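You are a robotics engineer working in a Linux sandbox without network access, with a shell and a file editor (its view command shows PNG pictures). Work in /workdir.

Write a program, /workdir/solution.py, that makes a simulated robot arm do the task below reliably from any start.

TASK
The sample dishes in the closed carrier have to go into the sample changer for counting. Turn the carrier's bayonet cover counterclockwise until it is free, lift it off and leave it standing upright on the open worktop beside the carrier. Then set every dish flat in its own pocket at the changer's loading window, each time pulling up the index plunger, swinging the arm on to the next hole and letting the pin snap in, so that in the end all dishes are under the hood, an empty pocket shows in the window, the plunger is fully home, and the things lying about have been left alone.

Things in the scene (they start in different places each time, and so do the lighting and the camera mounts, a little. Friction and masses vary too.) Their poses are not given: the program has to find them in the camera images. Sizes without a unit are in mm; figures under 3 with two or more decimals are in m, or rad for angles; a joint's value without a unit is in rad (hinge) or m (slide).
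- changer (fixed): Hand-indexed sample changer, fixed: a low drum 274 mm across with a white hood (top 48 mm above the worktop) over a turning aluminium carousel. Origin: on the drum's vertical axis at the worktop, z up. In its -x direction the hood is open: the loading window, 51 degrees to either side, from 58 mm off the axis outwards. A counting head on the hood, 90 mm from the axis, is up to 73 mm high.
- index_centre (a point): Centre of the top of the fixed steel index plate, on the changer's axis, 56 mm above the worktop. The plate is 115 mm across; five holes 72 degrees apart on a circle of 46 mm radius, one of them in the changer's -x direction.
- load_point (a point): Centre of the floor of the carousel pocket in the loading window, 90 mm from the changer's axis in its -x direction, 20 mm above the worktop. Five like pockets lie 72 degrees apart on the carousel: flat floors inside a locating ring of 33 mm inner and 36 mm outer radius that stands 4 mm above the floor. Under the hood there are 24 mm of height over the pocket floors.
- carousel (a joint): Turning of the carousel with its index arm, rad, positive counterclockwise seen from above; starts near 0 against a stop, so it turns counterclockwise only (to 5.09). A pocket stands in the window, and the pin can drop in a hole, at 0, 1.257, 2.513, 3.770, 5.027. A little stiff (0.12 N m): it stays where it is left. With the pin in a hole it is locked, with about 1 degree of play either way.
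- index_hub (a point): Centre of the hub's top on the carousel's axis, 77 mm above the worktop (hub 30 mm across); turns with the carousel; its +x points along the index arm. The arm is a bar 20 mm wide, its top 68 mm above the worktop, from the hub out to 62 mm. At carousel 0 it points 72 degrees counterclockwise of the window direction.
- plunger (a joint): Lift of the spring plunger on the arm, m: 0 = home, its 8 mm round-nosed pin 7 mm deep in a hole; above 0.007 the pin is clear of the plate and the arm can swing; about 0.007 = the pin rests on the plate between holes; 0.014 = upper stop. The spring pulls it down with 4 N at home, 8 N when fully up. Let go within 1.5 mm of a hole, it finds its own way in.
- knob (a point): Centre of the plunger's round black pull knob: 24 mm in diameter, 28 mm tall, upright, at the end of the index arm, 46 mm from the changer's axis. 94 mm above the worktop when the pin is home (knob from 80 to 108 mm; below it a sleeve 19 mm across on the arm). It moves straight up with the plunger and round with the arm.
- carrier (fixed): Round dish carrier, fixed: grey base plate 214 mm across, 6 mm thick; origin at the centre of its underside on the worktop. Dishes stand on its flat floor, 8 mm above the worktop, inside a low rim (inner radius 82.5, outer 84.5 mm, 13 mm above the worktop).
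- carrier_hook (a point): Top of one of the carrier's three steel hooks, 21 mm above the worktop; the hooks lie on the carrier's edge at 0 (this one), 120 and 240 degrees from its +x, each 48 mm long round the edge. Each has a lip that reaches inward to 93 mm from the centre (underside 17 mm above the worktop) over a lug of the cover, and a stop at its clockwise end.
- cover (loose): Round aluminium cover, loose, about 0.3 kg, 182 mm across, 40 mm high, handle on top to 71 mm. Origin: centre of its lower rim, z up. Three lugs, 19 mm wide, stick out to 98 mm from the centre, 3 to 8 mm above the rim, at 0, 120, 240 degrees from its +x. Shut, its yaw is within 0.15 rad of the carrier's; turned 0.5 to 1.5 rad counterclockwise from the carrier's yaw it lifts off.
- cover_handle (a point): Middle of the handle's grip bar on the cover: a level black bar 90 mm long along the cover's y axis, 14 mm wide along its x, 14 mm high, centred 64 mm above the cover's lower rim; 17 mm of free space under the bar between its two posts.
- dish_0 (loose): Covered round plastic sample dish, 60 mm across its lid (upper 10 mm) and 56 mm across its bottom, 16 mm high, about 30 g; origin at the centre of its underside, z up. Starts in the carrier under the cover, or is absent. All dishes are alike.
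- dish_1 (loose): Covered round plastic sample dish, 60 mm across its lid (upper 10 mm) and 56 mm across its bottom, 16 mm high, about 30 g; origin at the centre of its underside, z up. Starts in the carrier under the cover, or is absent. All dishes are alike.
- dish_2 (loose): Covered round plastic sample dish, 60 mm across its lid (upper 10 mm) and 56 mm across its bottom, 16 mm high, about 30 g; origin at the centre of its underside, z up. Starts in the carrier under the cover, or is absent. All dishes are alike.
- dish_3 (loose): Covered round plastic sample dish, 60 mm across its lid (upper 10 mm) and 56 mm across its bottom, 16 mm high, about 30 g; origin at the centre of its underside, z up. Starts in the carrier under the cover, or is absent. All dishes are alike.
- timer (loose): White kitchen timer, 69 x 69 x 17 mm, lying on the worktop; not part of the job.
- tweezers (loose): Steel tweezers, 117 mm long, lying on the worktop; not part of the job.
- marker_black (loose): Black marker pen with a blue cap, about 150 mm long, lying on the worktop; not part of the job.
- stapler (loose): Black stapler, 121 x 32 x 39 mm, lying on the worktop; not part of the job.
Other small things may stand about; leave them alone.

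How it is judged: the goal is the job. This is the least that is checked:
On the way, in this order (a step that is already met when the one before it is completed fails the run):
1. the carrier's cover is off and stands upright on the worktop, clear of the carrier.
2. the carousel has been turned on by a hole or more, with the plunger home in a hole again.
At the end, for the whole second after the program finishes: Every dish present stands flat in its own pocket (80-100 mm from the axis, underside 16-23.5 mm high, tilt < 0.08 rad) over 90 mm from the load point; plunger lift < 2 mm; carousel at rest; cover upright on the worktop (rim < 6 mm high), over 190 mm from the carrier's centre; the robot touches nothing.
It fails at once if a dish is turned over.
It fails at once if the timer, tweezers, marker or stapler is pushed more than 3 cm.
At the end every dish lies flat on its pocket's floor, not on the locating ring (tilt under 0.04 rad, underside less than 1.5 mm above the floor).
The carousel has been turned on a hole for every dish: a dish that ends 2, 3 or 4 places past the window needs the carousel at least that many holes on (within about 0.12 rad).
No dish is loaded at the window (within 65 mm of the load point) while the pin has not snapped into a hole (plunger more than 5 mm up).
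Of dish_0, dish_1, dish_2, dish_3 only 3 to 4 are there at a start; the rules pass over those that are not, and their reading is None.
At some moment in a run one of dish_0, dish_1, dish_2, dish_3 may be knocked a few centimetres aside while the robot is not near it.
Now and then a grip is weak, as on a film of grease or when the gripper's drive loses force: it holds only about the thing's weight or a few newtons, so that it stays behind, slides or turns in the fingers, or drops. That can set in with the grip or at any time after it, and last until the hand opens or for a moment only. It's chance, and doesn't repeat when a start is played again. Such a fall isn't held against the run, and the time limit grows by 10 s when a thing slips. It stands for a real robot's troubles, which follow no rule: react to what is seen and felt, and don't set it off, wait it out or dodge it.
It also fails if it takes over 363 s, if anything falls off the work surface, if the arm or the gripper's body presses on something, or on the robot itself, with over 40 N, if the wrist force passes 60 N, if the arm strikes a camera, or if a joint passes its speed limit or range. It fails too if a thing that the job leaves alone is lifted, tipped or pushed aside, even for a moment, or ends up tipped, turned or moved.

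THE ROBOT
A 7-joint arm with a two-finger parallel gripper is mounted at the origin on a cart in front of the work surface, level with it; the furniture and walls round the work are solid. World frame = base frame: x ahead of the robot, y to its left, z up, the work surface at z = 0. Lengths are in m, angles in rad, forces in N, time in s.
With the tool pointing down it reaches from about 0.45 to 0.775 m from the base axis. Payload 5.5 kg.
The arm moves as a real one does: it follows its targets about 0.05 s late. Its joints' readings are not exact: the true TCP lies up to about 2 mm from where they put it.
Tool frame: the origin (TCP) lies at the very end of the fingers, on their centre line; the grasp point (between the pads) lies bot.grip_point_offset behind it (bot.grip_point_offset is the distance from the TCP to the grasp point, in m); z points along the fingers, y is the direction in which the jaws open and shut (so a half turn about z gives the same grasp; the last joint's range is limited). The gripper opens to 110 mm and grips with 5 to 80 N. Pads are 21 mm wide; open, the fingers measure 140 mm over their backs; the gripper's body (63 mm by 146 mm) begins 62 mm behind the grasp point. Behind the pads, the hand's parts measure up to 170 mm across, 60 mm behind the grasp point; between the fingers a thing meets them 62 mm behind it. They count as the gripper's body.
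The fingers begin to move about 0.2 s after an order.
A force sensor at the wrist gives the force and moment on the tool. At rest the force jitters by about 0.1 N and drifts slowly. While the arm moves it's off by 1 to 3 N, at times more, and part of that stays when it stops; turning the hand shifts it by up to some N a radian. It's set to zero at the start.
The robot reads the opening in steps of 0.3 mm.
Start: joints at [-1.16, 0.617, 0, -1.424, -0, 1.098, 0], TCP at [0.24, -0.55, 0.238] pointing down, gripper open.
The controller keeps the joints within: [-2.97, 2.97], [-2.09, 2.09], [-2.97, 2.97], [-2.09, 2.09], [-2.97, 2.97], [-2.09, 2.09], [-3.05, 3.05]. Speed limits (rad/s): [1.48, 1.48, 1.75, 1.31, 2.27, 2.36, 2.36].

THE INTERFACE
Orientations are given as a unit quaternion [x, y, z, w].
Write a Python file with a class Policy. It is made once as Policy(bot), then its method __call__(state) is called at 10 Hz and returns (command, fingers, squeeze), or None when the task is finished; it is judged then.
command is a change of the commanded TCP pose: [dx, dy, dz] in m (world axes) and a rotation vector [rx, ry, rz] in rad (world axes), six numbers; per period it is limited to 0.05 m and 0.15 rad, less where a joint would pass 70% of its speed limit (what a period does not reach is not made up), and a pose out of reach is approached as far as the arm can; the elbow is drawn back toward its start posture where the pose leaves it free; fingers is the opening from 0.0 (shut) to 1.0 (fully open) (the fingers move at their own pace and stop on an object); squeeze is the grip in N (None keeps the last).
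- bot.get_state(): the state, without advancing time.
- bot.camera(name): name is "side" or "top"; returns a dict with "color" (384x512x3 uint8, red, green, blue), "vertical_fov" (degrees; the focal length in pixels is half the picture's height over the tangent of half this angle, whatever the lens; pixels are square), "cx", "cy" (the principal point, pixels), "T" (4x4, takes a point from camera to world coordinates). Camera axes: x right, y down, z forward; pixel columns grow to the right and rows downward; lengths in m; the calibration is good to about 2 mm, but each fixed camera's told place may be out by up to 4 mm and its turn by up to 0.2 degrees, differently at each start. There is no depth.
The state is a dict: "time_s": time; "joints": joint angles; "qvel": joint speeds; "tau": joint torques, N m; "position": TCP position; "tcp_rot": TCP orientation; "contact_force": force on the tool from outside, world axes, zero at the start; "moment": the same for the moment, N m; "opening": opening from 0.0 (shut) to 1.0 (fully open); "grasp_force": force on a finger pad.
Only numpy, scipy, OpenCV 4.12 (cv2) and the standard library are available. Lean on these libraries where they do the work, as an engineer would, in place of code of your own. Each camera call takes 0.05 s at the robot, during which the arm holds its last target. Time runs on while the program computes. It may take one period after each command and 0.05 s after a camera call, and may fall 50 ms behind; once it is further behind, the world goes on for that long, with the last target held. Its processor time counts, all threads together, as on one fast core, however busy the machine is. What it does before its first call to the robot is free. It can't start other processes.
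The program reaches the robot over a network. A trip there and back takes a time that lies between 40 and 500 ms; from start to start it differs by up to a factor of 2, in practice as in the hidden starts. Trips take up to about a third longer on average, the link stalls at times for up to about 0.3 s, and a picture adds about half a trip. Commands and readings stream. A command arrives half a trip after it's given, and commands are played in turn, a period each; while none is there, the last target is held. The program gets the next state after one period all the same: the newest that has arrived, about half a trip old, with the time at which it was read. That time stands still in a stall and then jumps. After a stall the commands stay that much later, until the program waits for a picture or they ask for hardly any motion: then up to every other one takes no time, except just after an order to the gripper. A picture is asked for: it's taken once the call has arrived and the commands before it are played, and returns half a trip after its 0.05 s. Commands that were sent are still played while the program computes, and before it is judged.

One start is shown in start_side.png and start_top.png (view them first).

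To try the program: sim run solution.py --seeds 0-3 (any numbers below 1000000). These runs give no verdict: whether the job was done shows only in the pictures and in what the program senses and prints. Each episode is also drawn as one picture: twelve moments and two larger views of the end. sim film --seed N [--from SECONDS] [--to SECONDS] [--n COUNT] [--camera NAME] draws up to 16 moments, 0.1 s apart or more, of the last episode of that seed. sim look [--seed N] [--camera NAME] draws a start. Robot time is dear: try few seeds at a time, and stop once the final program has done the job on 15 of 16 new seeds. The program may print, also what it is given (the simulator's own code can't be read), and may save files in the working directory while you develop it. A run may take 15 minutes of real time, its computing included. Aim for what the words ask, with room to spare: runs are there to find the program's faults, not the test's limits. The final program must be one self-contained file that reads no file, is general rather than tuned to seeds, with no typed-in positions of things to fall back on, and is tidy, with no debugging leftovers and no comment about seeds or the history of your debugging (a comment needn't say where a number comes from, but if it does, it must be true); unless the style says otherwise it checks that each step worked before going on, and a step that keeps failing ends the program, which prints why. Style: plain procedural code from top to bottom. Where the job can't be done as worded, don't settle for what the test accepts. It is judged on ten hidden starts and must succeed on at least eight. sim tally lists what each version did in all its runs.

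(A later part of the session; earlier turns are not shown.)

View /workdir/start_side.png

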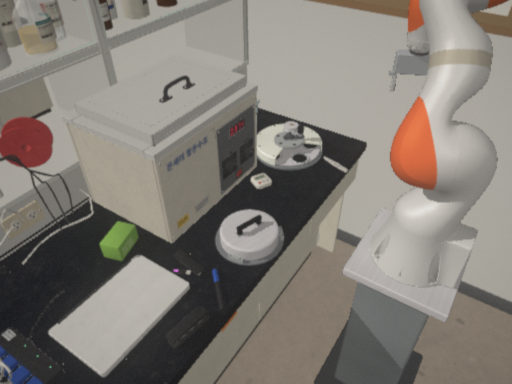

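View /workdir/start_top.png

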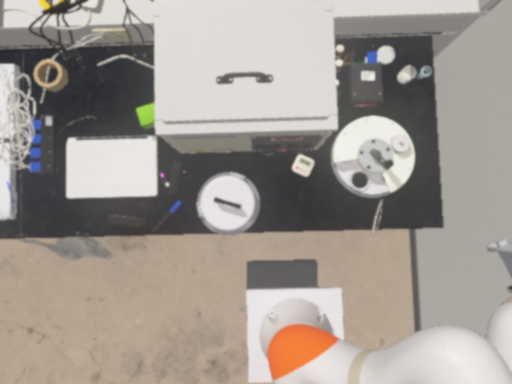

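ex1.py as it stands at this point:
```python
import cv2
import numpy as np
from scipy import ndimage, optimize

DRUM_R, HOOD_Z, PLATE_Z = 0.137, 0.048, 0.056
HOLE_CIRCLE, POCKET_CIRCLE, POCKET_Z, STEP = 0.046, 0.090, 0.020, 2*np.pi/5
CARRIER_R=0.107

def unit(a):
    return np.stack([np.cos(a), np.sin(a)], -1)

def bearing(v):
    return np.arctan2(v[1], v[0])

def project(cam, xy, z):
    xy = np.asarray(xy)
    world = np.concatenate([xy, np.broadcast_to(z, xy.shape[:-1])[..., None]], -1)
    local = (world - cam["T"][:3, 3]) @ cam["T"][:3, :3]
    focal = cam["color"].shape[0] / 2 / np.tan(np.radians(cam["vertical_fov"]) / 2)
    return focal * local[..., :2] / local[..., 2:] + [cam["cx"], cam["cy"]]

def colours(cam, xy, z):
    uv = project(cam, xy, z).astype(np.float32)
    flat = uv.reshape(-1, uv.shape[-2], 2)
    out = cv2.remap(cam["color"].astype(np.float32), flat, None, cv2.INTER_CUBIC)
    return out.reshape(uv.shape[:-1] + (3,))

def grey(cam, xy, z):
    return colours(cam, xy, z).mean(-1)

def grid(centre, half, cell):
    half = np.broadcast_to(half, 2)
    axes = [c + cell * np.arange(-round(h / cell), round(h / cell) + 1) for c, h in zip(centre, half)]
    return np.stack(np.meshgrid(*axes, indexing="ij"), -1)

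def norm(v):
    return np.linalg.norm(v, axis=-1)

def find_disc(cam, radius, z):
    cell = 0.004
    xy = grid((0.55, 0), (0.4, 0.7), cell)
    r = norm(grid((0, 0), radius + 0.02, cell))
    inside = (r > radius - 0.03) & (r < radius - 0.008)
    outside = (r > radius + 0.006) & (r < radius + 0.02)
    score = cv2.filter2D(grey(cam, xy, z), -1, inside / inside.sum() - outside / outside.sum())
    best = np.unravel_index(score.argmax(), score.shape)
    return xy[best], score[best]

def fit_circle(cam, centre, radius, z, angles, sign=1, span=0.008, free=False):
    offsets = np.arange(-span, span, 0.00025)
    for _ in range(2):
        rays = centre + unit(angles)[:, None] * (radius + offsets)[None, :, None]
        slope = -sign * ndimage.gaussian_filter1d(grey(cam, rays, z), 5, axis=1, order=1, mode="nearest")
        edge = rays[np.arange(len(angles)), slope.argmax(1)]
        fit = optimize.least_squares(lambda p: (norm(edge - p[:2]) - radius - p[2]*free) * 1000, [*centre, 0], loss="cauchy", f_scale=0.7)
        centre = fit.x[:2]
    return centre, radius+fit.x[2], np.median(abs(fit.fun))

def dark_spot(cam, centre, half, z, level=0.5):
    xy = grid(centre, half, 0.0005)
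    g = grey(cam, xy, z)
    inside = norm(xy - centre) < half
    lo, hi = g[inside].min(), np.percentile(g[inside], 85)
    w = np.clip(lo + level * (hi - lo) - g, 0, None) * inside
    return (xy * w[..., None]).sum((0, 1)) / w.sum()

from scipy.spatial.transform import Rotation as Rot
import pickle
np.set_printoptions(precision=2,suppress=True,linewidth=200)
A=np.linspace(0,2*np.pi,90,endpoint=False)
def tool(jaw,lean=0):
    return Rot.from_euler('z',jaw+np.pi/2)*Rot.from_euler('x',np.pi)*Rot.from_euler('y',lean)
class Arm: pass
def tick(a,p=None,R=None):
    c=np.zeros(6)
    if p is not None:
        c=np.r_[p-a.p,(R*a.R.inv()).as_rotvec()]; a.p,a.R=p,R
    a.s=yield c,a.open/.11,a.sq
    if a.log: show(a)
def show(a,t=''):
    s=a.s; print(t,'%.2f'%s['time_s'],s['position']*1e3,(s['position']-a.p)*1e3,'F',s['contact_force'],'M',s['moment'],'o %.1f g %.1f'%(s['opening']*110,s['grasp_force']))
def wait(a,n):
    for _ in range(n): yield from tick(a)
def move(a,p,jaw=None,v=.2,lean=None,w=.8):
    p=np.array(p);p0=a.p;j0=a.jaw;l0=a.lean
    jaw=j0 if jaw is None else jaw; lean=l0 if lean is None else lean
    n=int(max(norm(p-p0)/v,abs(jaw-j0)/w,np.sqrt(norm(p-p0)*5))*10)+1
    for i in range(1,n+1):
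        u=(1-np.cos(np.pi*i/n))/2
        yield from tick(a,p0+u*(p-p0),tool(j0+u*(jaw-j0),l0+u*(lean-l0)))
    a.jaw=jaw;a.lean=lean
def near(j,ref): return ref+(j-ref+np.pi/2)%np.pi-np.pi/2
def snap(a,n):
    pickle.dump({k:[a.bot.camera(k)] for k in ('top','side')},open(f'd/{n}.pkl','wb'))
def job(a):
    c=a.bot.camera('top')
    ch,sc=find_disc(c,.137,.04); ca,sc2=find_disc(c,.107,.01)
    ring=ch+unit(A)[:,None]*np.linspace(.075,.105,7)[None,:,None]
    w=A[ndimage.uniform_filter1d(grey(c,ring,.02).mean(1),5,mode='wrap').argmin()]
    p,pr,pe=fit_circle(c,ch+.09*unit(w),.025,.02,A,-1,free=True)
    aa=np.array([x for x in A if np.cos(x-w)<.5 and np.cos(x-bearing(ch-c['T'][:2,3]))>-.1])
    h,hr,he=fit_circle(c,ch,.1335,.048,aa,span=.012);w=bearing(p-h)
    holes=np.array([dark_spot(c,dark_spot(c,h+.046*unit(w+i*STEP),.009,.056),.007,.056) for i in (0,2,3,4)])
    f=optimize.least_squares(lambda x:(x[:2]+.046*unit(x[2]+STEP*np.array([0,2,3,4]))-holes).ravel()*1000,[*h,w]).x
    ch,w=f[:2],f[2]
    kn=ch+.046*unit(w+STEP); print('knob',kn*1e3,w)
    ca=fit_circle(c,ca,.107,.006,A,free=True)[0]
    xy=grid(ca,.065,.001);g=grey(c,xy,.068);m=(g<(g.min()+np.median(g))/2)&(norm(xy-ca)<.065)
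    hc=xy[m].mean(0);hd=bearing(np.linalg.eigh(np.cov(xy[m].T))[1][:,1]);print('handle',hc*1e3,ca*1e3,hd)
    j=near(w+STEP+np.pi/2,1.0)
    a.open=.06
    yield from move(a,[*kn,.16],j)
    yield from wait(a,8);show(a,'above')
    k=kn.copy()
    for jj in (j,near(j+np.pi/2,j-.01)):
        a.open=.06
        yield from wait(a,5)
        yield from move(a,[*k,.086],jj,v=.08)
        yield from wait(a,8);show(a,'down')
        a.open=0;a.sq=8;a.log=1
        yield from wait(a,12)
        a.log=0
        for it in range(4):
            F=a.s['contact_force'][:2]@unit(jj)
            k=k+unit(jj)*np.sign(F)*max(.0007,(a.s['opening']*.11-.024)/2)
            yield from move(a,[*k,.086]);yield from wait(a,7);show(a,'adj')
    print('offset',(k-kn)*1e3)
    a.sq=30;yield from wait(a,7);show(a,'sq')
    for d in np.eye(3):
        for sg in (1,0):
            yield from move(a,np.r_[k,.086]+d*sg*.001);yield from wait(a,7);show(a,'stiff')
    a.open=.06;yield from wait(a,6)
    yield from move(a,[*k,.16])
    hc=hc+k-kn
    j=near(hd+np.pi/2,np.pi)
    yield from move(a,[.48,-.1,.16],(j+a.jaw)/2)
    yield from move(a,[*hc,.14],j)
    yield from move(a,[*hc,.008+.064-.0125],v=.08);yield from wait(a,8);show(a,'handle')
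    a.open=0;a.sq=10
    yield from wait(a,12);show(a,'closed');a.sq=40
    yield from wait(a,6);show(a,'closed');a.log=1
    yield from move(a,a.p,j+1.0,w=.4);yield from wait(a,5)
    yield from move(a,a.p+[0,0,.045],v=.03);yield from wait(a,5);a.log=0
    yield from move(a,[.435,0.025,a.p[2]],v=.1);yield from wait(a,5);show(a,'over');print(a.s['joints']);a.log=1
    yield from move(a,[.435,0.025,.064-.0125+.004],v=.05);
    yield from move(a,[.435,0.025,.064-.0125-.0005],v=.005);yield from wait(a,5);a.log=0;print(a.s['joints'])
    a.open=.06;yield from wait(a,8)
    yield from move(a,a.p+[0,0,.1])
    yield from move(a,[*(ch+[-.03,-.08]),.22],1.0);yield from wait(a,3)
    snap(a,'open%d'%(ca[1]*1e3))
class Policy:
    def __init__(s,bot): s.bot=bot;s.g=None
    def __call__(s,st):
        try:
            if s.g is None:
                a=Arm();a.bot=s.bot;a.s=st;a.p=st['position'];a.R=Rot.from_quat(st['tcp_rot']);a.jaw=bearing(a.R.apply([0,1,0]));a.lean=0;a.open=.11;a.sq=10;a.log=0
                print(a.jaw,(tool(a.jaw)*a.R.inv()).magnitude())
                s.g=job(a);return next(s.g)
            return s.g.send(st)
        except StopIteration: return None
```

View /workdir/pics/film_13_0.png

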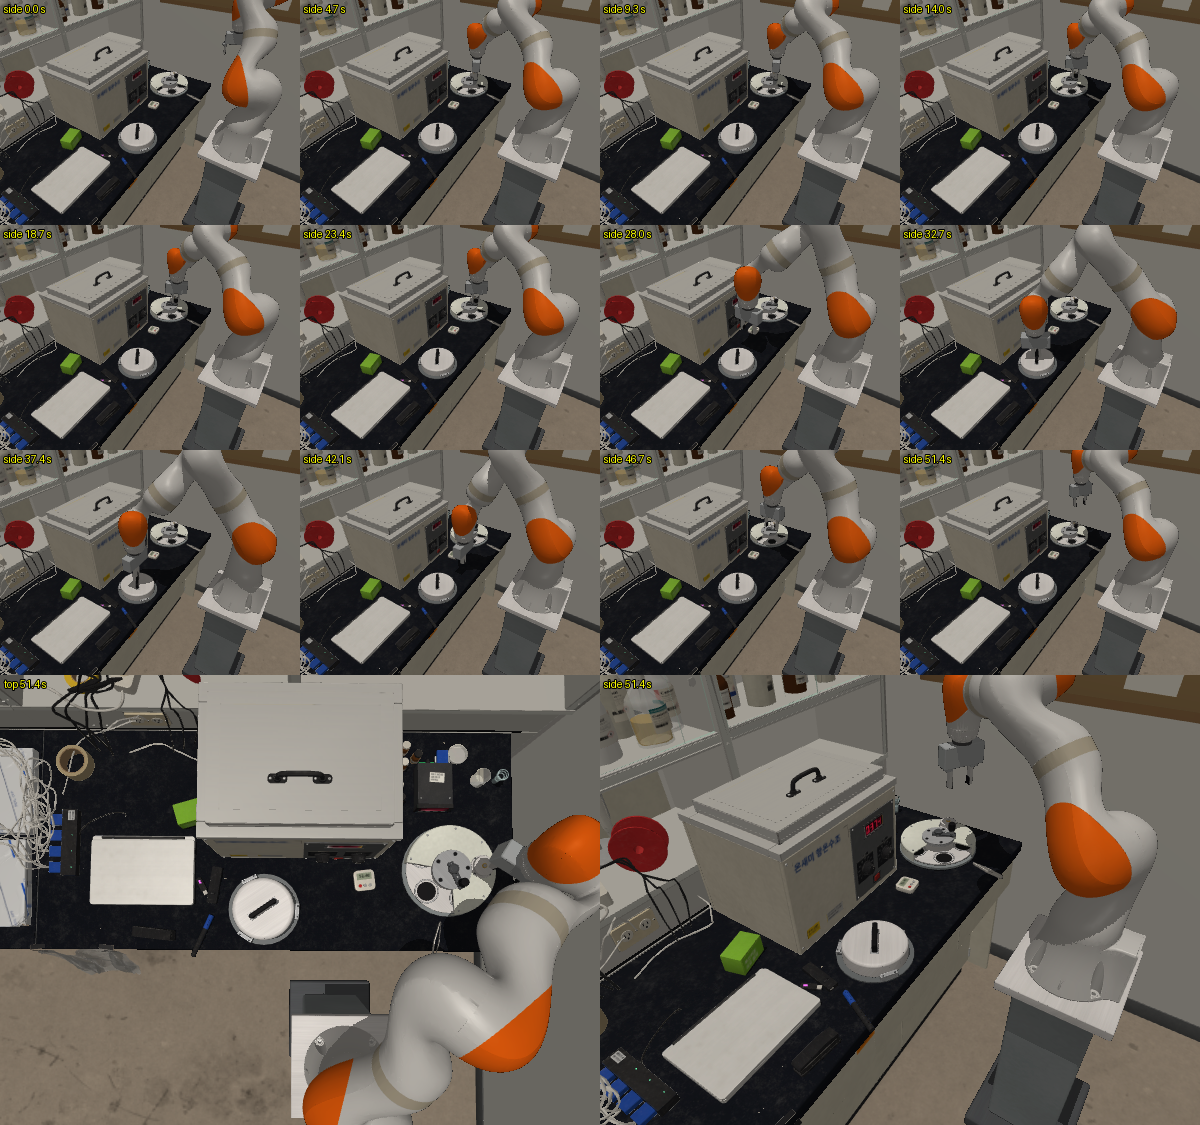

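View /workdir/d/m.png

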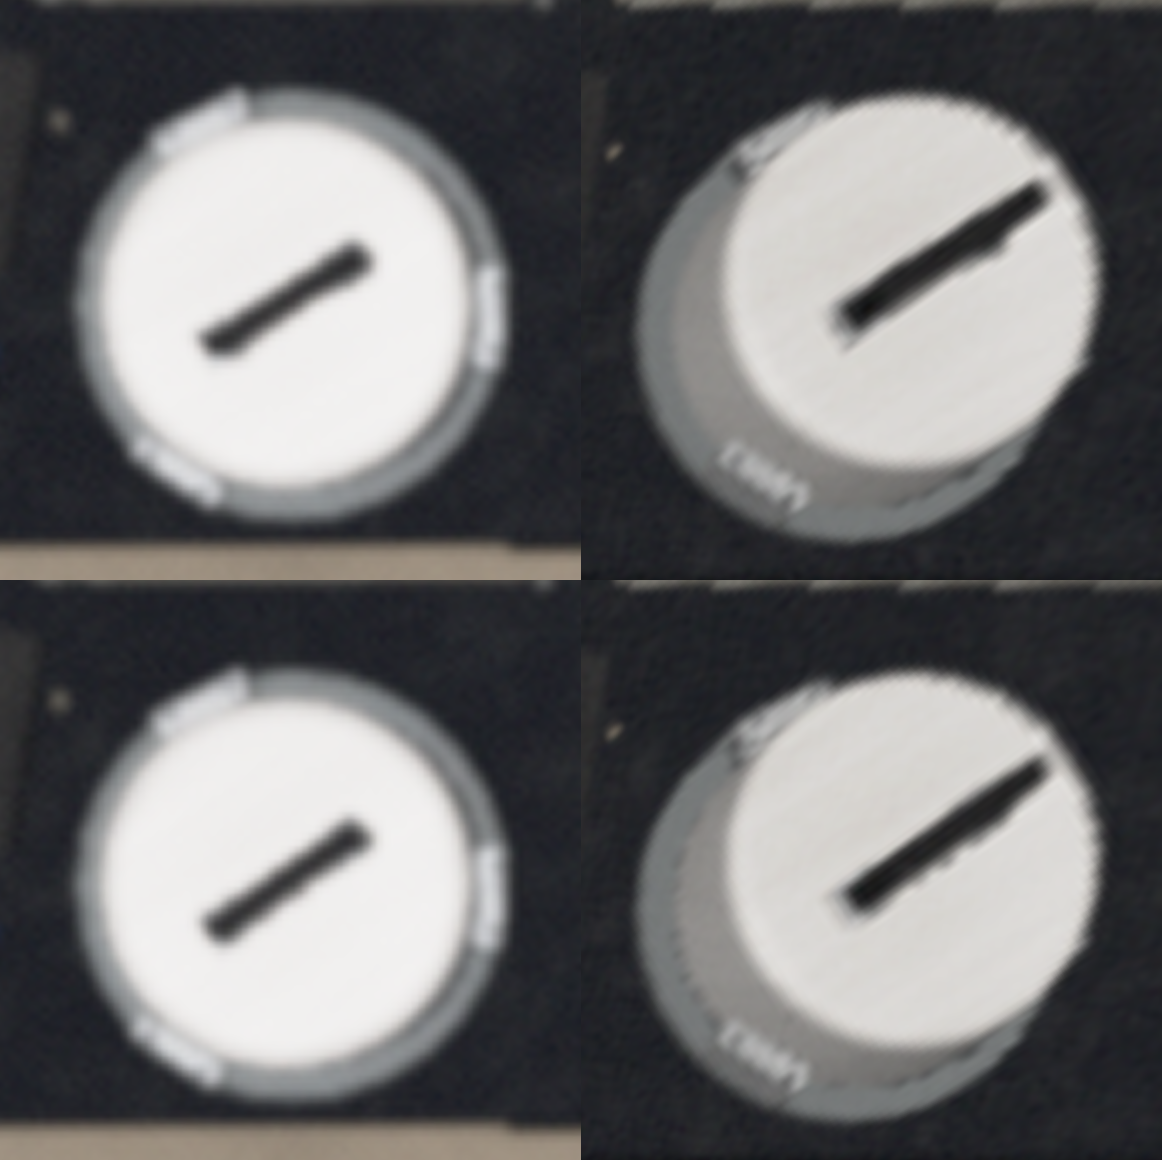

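```bash
cd /workdir; python3 - <<'E'
s=open('ex1.py').read()
a=s.index("    for jj in (j,near"); b=s.index("    hc=hc+k-kn")
s=s[:a]+'''    for jj in (j,near(j+np.pi/2,j-.01)):
        a.open=.06
        yield from wait(a,5)
        yield from move(a,[*k,.086],jj,v=.1)
        a.open=0;a.sq=8
        yield from wait(a,9);show(a,'closed')
        for it in range(3):
            k=k+unit(jj)*1.5*((a.s['position']-a.p)[:2]@unit(jj))
            yield from move(a,[*k,.086]);yield from wait(a,5);show(a,'adj')
    print('offset',(k-kn)*1e3)
    a.open=.06;yield from wait(a,6)
    yield from move(a,[*k,.16])
'''+s[b:]
s=s.replace("hc=hc+k-kn","hc=ca+k-kn").replace("a.sq=40\n","a.sq=70\n")
s=s.replace("    yield from move(a,a.p,j+1.0,w=.4);yield from wait(a,5)\n","""    for i in range(45):
        d=(a.s['position']-a.p)*[1,1,0]
        if i>=10: a.jaw+=1/35
        yield from tick(a,a.p+.25*d,tool(a.jaw))
    yield from wait(a,5)
""").replace("print(a.s['joints']);a.log=1","print(a.s['joints'])").replace("[.435,0.025","[.435,0.01").replace("yield from move(a,a.p+[0,0,.045],v=.03);yield from wait(a,5);a.log=0","a.log=0;yield from move(a,a.p+[0,0,.045],v=.03);yield from wait(a,5);show(a,'up')").replace("near(hd+np.pi/2,np.pi)","near(hd+np.pi/2,0)")
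open('ex2.py','w').write(s)
E
sim run ex2.py --seeds 0 ; sim run ex2.py --seeds 8
```

```text
seed 0: ran (38.8 s)
  peaks (forces smoothed over 0.04 s; joint_speed as a share of its limit): {'wrist_N': 33.27, 'joint_speed': 0.55}
  printed:
    0.41078535457389387 0.0016221119618344204
    knob [ 541.83 -323.74] 2.3045704674691487
    handle [467.53 242.09] [467.73 244.54] 2.1209041358075114
    above 3.03 [ 541.82 -323.74  159.99] [-0.01  0.   -0.01] F [-1.35 -1.11 -0.21] M [-0.03  0.04 -0.02] o 60.0 g 0.0
    closed 5.23 [ 541.5  -323.3    85.89] [-0.33  0.44 -0.11] F [-6.05  4.73  3.38] M [1.07 0.96 0.02] o 23.7 g 8.0
    adj 5.83 [ 541.33 -323.     85.92] [-0.16  0.01 -0.08] F [-2.86 -1.04 -0.78] M [-0.05  0.34 -0.01] o 23.7 g 8.0
    adj 6.43 [ 541.31 -322.97   85.93] [-0.15 -0.07 -0.07] F [-2.48 -1.96 -1.45] M [-0.2   0.26  0.  ] o 23.7 g 8.0
    adj 7.03 [ 541.3  -322.97   85.92] [-0.15 -0.07 -0.08] F [-2.38 -2.23 -1.78] M [-0.24  0.26 -0.02] o 23.7 g 8.0
    closed 10.43 [ 541.1  -323.05   86.  ] [-0.36 -0.15  0.  ] F [-5.02 -1.17  3.37] M [-0.21  0.95  0.01] o 23.7 g 8.0
    adj 11.03 [ 540.94 -323.09   86.06] [0.01 0.05 0.06] F [-0.65  0.9   2.45] M [0.2  0.06 0.01] o 23.7 g 8.0
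    adj 11.63 [ 540.97 -323.06   86.07] [0.01 0.06 0.07] F [-1.04  1.17  3.32] M [0.27 0.12 0.02] o 23.7 g 8.0
    adj 12.23 [ 541.01 -323.05   86.09] [-0.01  0.05  0.09] F [-1.24  1.56  3.87] M [0.3  0.19 0.02] o 23.7 g 8.0
    offset [-0.82  0.64]
    handle 18.43 [466.9  245.19  59.49] [-0.01  0.   -0.01] F [-0.15  0.05  0.17] M [0.01 0.   0.  ] o 60.0 g 0.0
    closed 19.63 [465.57 244.49  59.35] [-1.34 -0.7  -0.15] F [-17.71  -8.85  16.78] M [-1.79  3.47 -0.04] o 15.1 g 10.0
    closed 20.23 [465.87 244.62  59.22] [-1.05 -0.57 -0.28] F [-11.33  -6.05   3.46] M [-1.22  2.24 -0.23] o 13.6 g 42.9
     20.33 [465.87 244.62  59.21] [-0.78 -0.43 -0.29] F [-11.38  -5.94   3.65] M [-1.21  2.24 -0.24] o 13.6 g 42.9
     20.43 [465.86 244.61  59.2 ] [-0.6  -0.33 -0.3 ] F [-11.28  -6.09   3.65] M [-1.22  2.25 -0.23] o 13.6 g 42.9
     20.53 [465.86 244.61  59.21] [-0.45 -0.24 -0.29] F [-10.4   -5.59   3.05] M [-1.15  2.1  -0.23] o 13.6 g 42.9
     20.63 [465.8  244.55  59.23] [-0.39 -0.24 -0.27] F [-7.86 -4.73  0.96] M [-0.96  1.6  -0.2 ] o 13.6 g 42.9
     20.73 [465.76 244.51  59.26] [-0.34 -0.23 -0.24] F [-6.28 -3.72 -0.07] M [-0.83  1.29 -0.18] o 13.6 g 42.9
     20.82 [465.73 244.49  59.28] [-0.29 -0.19 -0.22] F [-5.09 -3.51 -0.8 ] M [-0.74  1.06 -0.17] o 13.6 g 42.9
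     20.93 [465.7  244.46  59.3 ] [-0.25 -0.17 -0.2 ] F [-4.06 -2.99 -1.54] M [-0.66  0.89 -0.16] o 13.6 g 42.9
     21.03 [465.66 244.42  59.31] [-0.22 -0.16 -0.19] F [-3.34 -2.47 -1.83] M [-0.58  0.75 -0.14] o 13.6 g 42.9
     21.12 [465.62 244.41  59.32] [-0.21 -0.13 -0.18] F [-2.94 -2.17 -2.15] M [-0.52  0.65 -0.12] o 13.6 g 42.9
     21.23 [465.58 244.38  59.32] [-0.2  -0.13 -0.18] F [-2.29 -1.76 -2.46] M [-0.45  0.58 -0.09] o 13.6 g 42.9
     21.33 [465.55 244.38  59.34] [-0.17 -0.1  -0.16] F [-1.98 -1.54 -2.53] M [-0.39  0.53 -0.07] o 13.6 g 42.9
     21.43 [465.52 244.36  59.34] [-0.16 -0.1  -0.16] F [-2.01 -1.37 -2.84] M [-0.35  0.47 -0.07] o 13.6 g 42.9
     21.53 [465.47 244.32  59.34] [-0.17 -0.11 -0.16] F [-2.82 -1.3  -2.13] M [-0.39  0.56 -0.11] o 13.6 g 42.9
     21.63 [465.3  244.15  59.32] [-0.3  -0.26 -0.18] F [-3.83 -4.05 -0.55] M [-0.86  0.8  -0.23] o 13.6 g 42.9
     21.73 [465.28 244.14  59.34] [-0.24 -0.2  -0.16] F [-3.84 -2.53 -0.42] M [-0.52  0.78 -0.53] o 13.6 g 42.9
     21.83 [465.26 244.17  59.35] [-0.21 -0.12 -0.15] F [-3.27 -1.81 -0.4 ] M [-0.43  0.72 -0.69] o 13.9 g 42.9
     21.93 [465.25 244.15  59.37] [-0.16 -0.11 -0.13] F [-3.3  -1.82  0.27] M [-0.39  0.66 -0.77] o 14.5 g 42.9
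     22.03 [465.24 244.12  59.38] [-0.13 -0.11 -0.12] F [-3.   -1.37 -0.  ] M [-0.32  0.54 -0.83] o 14.8 g 42.9
     22.13 [465.23 244.1   59.4 ] [-0.11 -0.11 -0.1 ] F [-2.49 -1.4  -0.07] M [-0.27  0.46 -0.87] o 15.4 g 42.9
     22.23 [465.21 244.08  59.42] [-0.1  -0.1  -0.08] F [-2.75 -1.32 -0.05] M [-0.25  0.42 -0.91] o 16.0 g 42.9
     22.33 [465.19 244.04  59.42] [-0.1  -0.11 -0.08] F [-1.87 -0.78  0.04] M [-0.24  0.39 -0.94] o 16.3 g 42.9
     22.43 [465.17 244.03  59.42] [-0.09 -0.09 -0.08] F [-2.03 -0.59 -0.22] M [-0.21  0.35 -0.97] o 16.9 g 42.9
     22.52 [465.17 244.02  59.44] [-0.07 -0.08 -0.06] F [-1.99 -0.69  0.21] M [-0.19  0.32 -1.  ] o 17.4 g 43.0
     22.62 [465.17 244.01  59.45] [-0.06 -0.08 -0.05] F [-2.25 -1.15  0.29] M [-0.16  0.29 -1.03] o 18.0 g 43.0
     22.73 [465.16 243.99  59.45] [-0.05 -0.07 -0.05] F [-1.91 -0.86  0.01] M [-0.14  0.25 -1.06] o 18.9 g 43.0
     22.83 [465.15 243.97  59.45] [-0.05 -0.07 -0.05] F [-1.2  -0.25  0.24] M [-0.12  0.23 -1.08] o 19.5 g 43.0
     22.93 [465.16 243.96  59.46] [-0.02 -0.07 -0.04] F [-1.87  0.06  0.27] M [-0.12  0.21 -1.12] o 20.1 g 43.0
     23.03 [465.15 243.94  59.47] [-0.03 -0.07 -0.03] F [-1.81 -0.44  0.41] M [-0.12  0.2  -1.16] o 21.0 g 43.0
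     23.13 [465.15 243.93  59.47] [-0.03 -0.06 -0.03] F [-1.31 -0.32  0.42] M [-0.09  0.18 -1.18] o 21.9 g 43.0
     23.23 [465.15 243.92  59.47] [-0.02 -0.06 -0.03] F [-1.53 -0.22  0.18] M [-0.09  0.18 -1.22] o 22.5 g 43.0
     23.33 [465.14 243.9   59.47] [-0.03 -0.07 -0.03] F [-1.39 -0.22  0.43] M [-0.08  0.17 -1.25] o 23.4 g 43.0
     23.43 [465.14 243.89  59.48] [-0.01 -0.06 -0.02] F [-1.31 -0.3  -0.  ] M [-0.08  0.14 -1.29] o 24.2 g 43.1
     23.53 [465.14 243.87  59.48] [-0.01 -0.06 -0.02] F [-1.28  0.05 -0.07] M [-0.08  0.15 -1.33] o 25.1 g 43.1
     23.63 [465.14 243.85  59.48] [-0.   -0.06 -0.02] F [-1.06 -0.3  -0.65] M [-0.07  0.14 -1.37] o 26.3 g 43.0
     23.73 [465.13 243.83  59.48] [-0.01 -0.07 -0.02] F [-1.47 -0.52  0.39] M [-0.07  0.14 -1.41] o 27.2 g 43.1
     23.83 [465.14 243.82  59.48] [-0.01 -0.06 -0.02] F [-0.89 -0.42 -0.12] M [-0.07  0.13 -1.45] o 28.1 g 43.1
     23.93 [465.14 243.8   59.48] [-0.   -0.06 -0.02] F [-1.02 -0.57 -0.01] M [-0.07  0.14 -1.5 ] o 29.3 g 43.1
     24.03 [465.15 243.78  59.48] [ 0.01 -0.07 -0.02] F [-1.77 -0.45 -0.2 ] M [-0.06  0.13 -1.55] o 30.5 g 43.1
     24.13 [465.13 243.75  59.47] [-0.01 -0.08 -0.03] F [-1.36 -0.29  0.3 ] M [-0.06  0.13 -1.6 ] o 31.6 g 43.2
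     24.23 [465.14 243.75  59.48] [ 0.   -0.07 -0.02] F [-1.06 -0.29  0.07] M [-0.07  0.13 -1.65] o 33.1 g 43.2
     24.33 [465.15 243.73  59.48] [ 0.01 -0.07 -0.02] F [-1.62 -0.75  0.41] M [-0.07  0.13 -1.71] o 34.3 g 43.2
     24.43 [465.15 243.72  59.49] [ 0.01 -0.06 -0.01] F [-1.57 -0.75  0.43] M [-0.06  0.13 -1.78] o 35.8 g 43.2
     24.53 [465.14 243.68  59.48] [-0.   -0.08 -0.02] F [-1.61 -0.86  0.58] M [-0.06  0.13 -1.83] o 37.3 g 43.2
     24.62 [465.15 243.66  59.48] [ 0.01 -0.08 -0.02] F [-1.24 -0.45  0.5 ] M [-0.05  0.12 -1.9 ] o 38.7 g 43.2
     24.73 [465.15 243.65  59.48] [ 0.01 -0.07 -0.02] F [-2.1  -0.74  0.23] M [-0.07  0.14 -1.97] o 40.5 g 43.3
     24.83 [465.16 243.61  59.48] [ 0.02 -0.11 -0.02] F [-1.47 -0.33 -0.76] M [-0.06  0.12 -2.05] o 42.3 g 43.4
     24.93 [465.17 243.61  59.49] [ 0.02 -0.11 -0.01] F [-1.67 -0.31  0.1 ] M [-0.06  0.13 -2.13] o 44.3 g 43.3
     25.02 [465.14 243.61  59.47] [-0.01 -0.12 -0.03] F [-1.39 -0.76 -0.39] M [-0.06  0.13 -2.19] o 45.8 g 43.2
     25.13 [465.17 243.59  59.47] [ 0.03 -0.14 -0.03] F [-1.03 -0.44 -0.97] M [-0.03  0.03 -2.17] o 46.1 g 42.7
     25.23 [465.2  243.58  59.47] [ 0.05 -0.14 -0.03] F [-0.86 -0.71 -1.18] M [-0.06  0.   -2.18] o 46.1 g 42.8
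    up 27.33 [465.15 243.73 104.5 ] [ 0.  0. -0.] F [-1.1  -0.28 -0.26] M [ 0.    0.04 -0.01] o 0.6 g 0.0
    over 30.15 [435.01  10.17 104.49] [ 0.01  0.17 -0.01] F [-1.42 -0.68  0.17] M [-0.02  0.05 -0.01] o 0.6 g 0.0
    [-0.    0.54  0.03 -2.02 -0.03  0.59  0.07]
    [ 0.01  0.66  0.02 -2.02 -0.02  0.46  0.06]
seed 0 drawn, picture: /workdir/pics/film_14_0.png
1 run
seed 8: stopped at 31.72 s: the force at the wrist passed 60 N (31.72 s)
  peaks (forces smoothed over 0.04 s; joint_speed as a share of its limit): {'wrist_N': 63.2, 'joint_speed': 0.48}
  printed:
    0.4107735044995464 0.00158791374620696
    knob [ 544.89 -293.36] 3.000231015378128
    handle [465.43 205.94] [465.26 206.9 ] 1.301686058605751
    above 3.14 [ 544.88 -293.35  159.99] [-0.    0.01 -0.01] F [-0.31  0.61  0.2 ] M [ 0.   -0.   -0.02] o 60.0 g 0.0
    closed 5.35 [ 545.03 -293.41   86.05] [ 0.15 -0.05  0.05] F [1.28 0.26 0.06] M [-0.09 -0.33 -0.18] o 23.7 g 8.0
    adj 5.95 [ 545.16 -293.47   86.05] [ 0.07 -0.01  0.05] F [0.01 1.1  1.3 ] M [ 0.06 -0.05 -0.13] o 23.7 g 8.0
    adj 6.55 [ 545.22 -293.47   86.04] [0.04 0.03 0.04] F [-0.41  1.3   1.76] M [ 0.13  0.01 -0.11] o 23.7 g 8.0
    adj 7.15 [ 545.24 -293.48   86.05] [0.03 0.04 0.05] F [-0.65  1.45  1.89] M [ 0.15  0.04 -0.11] o 23.7 g 8.0
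    closed 10.55 [ 545.82 -292.25   85.98] [ 0.61  1.27 -0.02] F [ 7.68 15.95  0.92] M [ 2.77 -1.42 -0.03] o 24.8 g 8.0
    adj 11.24 [ 546.3  -291.31   86.  ] [ 0.16  0.31 -0.  ] F [2.41 5.06 0.23] M [ 0.69 -0.39  0.  ] o 23.7 g 8.0
    adj 11.84 [ 546.4  -291.14   86.01] [0.04 0.01 0.01] F [0.83 1.58 0.03] M [ 0.01 -0.05  0.01] o 23.7 g 8.0
    adj 12.45 [ 546.4  -291.12   86.01] [ 0.02 -0.01  0.01] F [0.64 1.36 0.04] M [-0.03 -0.01  0.01] o 23.7 g 8.0
    offset [1.5  2.24]
    handle 18.35 [466.77 209.14  59.5 ] [ 0.01 -0.   -0.  ] F [-0.38  0.52  0.21] M [-0.    0.01 -0.01] o 60.0 g 0.0
    closed 19.55 [466.75 209.12  59.46] [-0.02 -0.02 -0.04] F [ 0.    0.34 -1.3 ] M [-0.01 -0.04 -0.01] o 13.9 g 10.0
    closed 20.15 [466.75 209.12  59.46] [-0.01 -0.02 -0.04] F [ 0.03  0.33 -1.66] M [-0.02 -0.06  0.  ] o 13.6 g 70.0
     20.24 [466.74 209.11  59.45] [-0.02 -0.03 -0.05] F [-0.08  0.29 -1.78] M [-0.02 -0.06  0.01] o 13.6 g 70.0
     20.35 [466.75 209.12  59.46] [-0.01 -0.01 -0.04] F [-0.04  0.3  -1.85] M [-0.02 -0.06 -0.  ] o 13.6 g 70.0
     20.45 [466.74 209.11  59.45] [-0.02 -0.01 -0.05] F [-0.16  0.29 -1.73] M [-0.02 -0.07  0.  ] o 13.6 g 70.0
     20.55 [466.74 209.11  59.45] [-0.01 -0.01 -0.05] F [-0.1   0.32 -1.87] M [-0.   -0.06 -0.  ] o 13.6 g 70.0
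     20.65 [466.74 209.12  59.46] [-0.    0.   -0.04] F [-0.09  0.46 -1.75] M [ 0.   -0.06 -0.01] o 13.6 g 70.0
     20.75 [466.73 209.11  59.45] [-0.02 -0.01 -0.05] F [ 0.04  0.49 -1.98] M [ 0.01 -0.06  0.01] o 13.6 g 70.0
     20.85 [466.72 209.11  59.45] [-0.02 -0.01 -0.05] F [-0.07  0.51 -1.84] M [ 0.01 -0.07 -0.  ] o 13.6 g 70.0
     20.94 [466.73 209.11  59.46] [-0.   -0.01 -0.04] F [ 0.03  0.65 -1.94] M [ 0.01 -0.06 -0.  ] o 13.6 g 70.0
     21.05 [466.73 209.1   59.45] [-0.01 -0.02 -0.05] F [-0.04  0.61 -1.99] M [ 0.01 -0.06 -0.01] o 13.6 g 70.0
     21.14 [466.71 209.1   59.45] [-0.02 -0.01 -0.05] F [ 0.02  0.44 -2.08] M [ 0.02 -0.06  0.  ] o 13.6 g 70.0
     21.25 [466.71 209.11  59.45] [-0.02 -0.   -0.05] F [-0.08  0.47 -2.15] M [ 0.01 -0.06 -0.01] o 13.6 g 70.0
     21.35 [466.72 209.1   59.46] [-0.01 -0.   -0.04] F [-0.1   0.56 -2.19] M [ 0.01 -0.05 -0.01] o 13.6 g 70.0
     21.45 [466.7  209.09  59.45] [-0.02 -0.01 -0.05] F [-0.12  0.59 -2.25] M [ 0.02 -0.05 -0.01] o 13.6 g 70.0
     21.55 [466.68 209.07  59.45] [-0.03 -0.03 -0.05] F [-0.56  0.5  -1.37] M [ 0.02 -0.01 -0.04] o 13.6 g 70.0
     21.65 [466.68 209.09  59.45] [-0.03 -0.   -0.05] F [-1.81  0.64 -0.56] M [ 0.02  0.26 -0.11] o 13.6 g 70.0
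     21.74 [466.42 209.09  59.46] [-0.28 -0.01 -0.04] F [-6.07  0.56  3.89] M [ 0.02  1.04 -0.38] o 13.6 g 70.0
     21.85 [466.1  209.04  59.45] [-0.53 -0.05 -0.05] F [-11.18   0.66   8.89] M [ 0.02  1.95 -0.63] o 13.6 g 70.2
     21.94 [465.84 209.03  59.44] [-0.66 -0.05 -0.06] F [-14.76   0.44  12.6 ] M [ 0.07  2.61 -0.82] o 13.6 g 70.3
     22.05 [465.68 209.22  59.44] [-0.65  0.16 -0.06] F [-15.86   5.03  11.62] M [ 0.95  2.96 -1.15] o 13.6 g 70.7
     22.15 [465.6  209.37  59.45] [-0.57  0.26 -0.05] F [-16.11   6.2   11.53] M [ 1.15  2.96 -1.56] o 13.6 g 71.6
     22.24 [465.57 209.4   59.45] [-0.46  0.23 -0.05] F [-15.67   6.78  10.62] M [ 1.3   2.82 -1.95] o 13.9 g 73.2
     22.35 [465.51 209.4   59.45] [-0.4   0.18 -0.05] F [-13.48   7.66   8.72] M [ 1.43  2.52 -2.34] o 13.9 g 75.7
     22.45 [465.49 209.55  59.49] [-0.32  0.28 -0.01] F [-11.56   8.99   7.11] M [ 1.68  2.18 -2.31] o 14.5 g 76.7
     22.55 [465.44 209.6   59.48] [-0.29  0.26 -0.02] F [-10.73   9.19   5.55] M [ 1.71  1.95 -2.74] o 14.8 g 81.0
     22.64 [465.42 209.78  59.52] [-0.24  0.38  0.02] F [-9.39  9.96  5.89] M [ 1.96  1.78 -2.53] o 15.1 g 80.4
     22.74 [465.41 209.83  59.53] [-0.19  0.32  0.03] F [-9.04 10.82  5.03] M [ 2.19  1.62 -2.96] o 15.4 g 85.8
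     22.85 [465.39 210.02  59.56] [-0.16  0.44  0.06] F [-8.25 11.87  4.93] M [ 2.36  1.48 -3.03] o 16.0 g 88.1
     22.95 [465.38 210.08  59.57] [-0.13  0.39  0.07] F [-7.49 12.    4.65] M [ 2.42  1.38 -3.42] o 16.3 g 94.0
     23.04 [465.35 209.85  59.58] [-0.13  0.06  0.08] F [-6.92  7.33  5.97] M [ 1.33  1.32 -2.94] o 16.9 g 89.0
     23.15 [465.3  209.86  59.57] [-0.14  0.05  0.07] F [-6.82  5.58  7.06] M [ 1.02  1.27 -3.51] o 17.1 g 98.1
     23.25 [465.29 209.85  59.58] [-0.12  0.03  0.08] F [-6.66  5.7   7.48] M [ 0.98  1.27 -3.88] o 17.4 g 104.4
     23.35 [465.26 209.87  59.6 ] [-0.12  0.05  0.1 ] F [-6.76  2.26 10.91] M [ 0.43  1.26 -2.36] o 18.0 g 82.8
     23.44 [465.26 209.88  59.63] [-0.09  0.04  0.13] F [-6.57  2.84 10.66] M [ 0.51  1.24 -2.95] o 18.3 g 91.8
     23.55 [465.25 209.88  59.63] [-0.08  0.04  0.13] F [-6.28  2.96 10.76] M [ 0.61  1.25 -3.85] o 18.9 g 106.8
     23.65 [465.22 209.88  59.64] [-0.09  0.03  0.14] F [-6.52  3.25 10.97] M [ 0.58  1.29 -3.59] o 18.9 g 102.7
     23.75 [464.81 210.06  59.5 ] [-0.48  0.2   0.  ] F [-8.58  5.65  8.21] M [ 1.25  1.82 -0.35] o 13.6 g 69.8
     23.85 [464.72 210.21  59.51] [-0.44  0.3   0.01] F [-10.98   6.4    7.68] M [ 1.43  2.1  -1.1 ] o 13.6 g 70.4
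     23.95 [464.71 210.18  59.5 ] [-0.35  0.2  -0.  ] F [-10.34   5.7    7.27] M [ 1.2   1.95 -1.51] o 13.6 g 71.3
     24.05 [464.69 210.21  59.5 ] [-0.28  0.17 -0.  ] F [-10.54   6.11   6.79] M [ 1.29  1.99 -1.98] o 13.6 g 73.0
     24.15 [464.64 210.21  59.49] [-0.26  0.13 -0.01] F [-9.76  5.99  6.23] M [ 1.25  1.8  -2.36] o 13.9 g 75.2
     24.25 [464.68 210.1   59.5 ] [-0.15 -0.01 -0.  ] F [-7.06  3.99  5.37] M [ 0.68  1.34 -2.25] o 14.2 g 76.0
     24.35 [464.65 210.12  59.5 ] [-0.15  0.01  0.  ] F [-6.4   3.12  4.98] M [ 0.55  1.2  -2.67] o 14.5 g 79.9
     24.44 [464.71 209.98  59.52] [-0.05 -0.13  0.02] F [-4.15  1.14  4.86] M [ 0.07  0.85 -2.57] o 14.8 g 80.4
     24.55 [464.76 209.85  59.53] [ 0.01 -0.23  0.03] F [-1.8  -3.46  5.52] M [-0.76  0.39 -2.47] o 15.4 g 80.9
     24.65 [464.78 209.79  59.53] [ 0.03 -0.23  0.03] F [-1.91 -2.7   5.04] M [-0.61  0.41 -2.99] o 15.7 g 87.4
     24.75 [464.75 209.79  59.54] [-0.   -0.23  0.04] F [-7.65  4.71  9.29] M [ 0.86  1.34 -2.55] o 16.3 g 83.4
     24.84 [464.63 210.    59.57] [-0.12 -0.03  0.07] F [-4.91  0.64  7.73] M [ 0.16  0.87 -3.02] o 16.6 g 89.8
     24.95 [464.61 210.02  59.58] [-0.14 -0.    0.08] F [-5.1   2.63  7.58] M [ 0.5  1.  -3.6] o 17.1 g 99.1
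     25.05 [464.61 210.05  59.56] [-0.14  0.03  0.06] F [-4.62  3.12  6.67] M [ 0.59  0.94 -3.68] o 17.1 g 100.5
     25.14 [464.62 210.05  59.57] [-0.13  0.03  0.07] F [-4.53  2.88  6.34] M [ 0.56  0.92 -3.67] o 17.1 g 100.3
    up 27.25 [464.68 210.   104.42] [-0.07 -0.02 -0.08] F [ 0.15 -0.1  -3.03] M [0.02 0.01 0.  ] o 13.6 g 69.8
    over 29.85 [434.92   9.99 104.43] [-0.08 -0.01 -0.07] F [ 0.26  0.03 -2.97] M [0.01 0.   0.01] o 13.6 g 69.8
    [-0.01  0.54  0.04 -2.02 -0.04  0.59  0.9 ]
seed 8 drawn, picture: /workdir/pics/film_15_8.png
1 run
```

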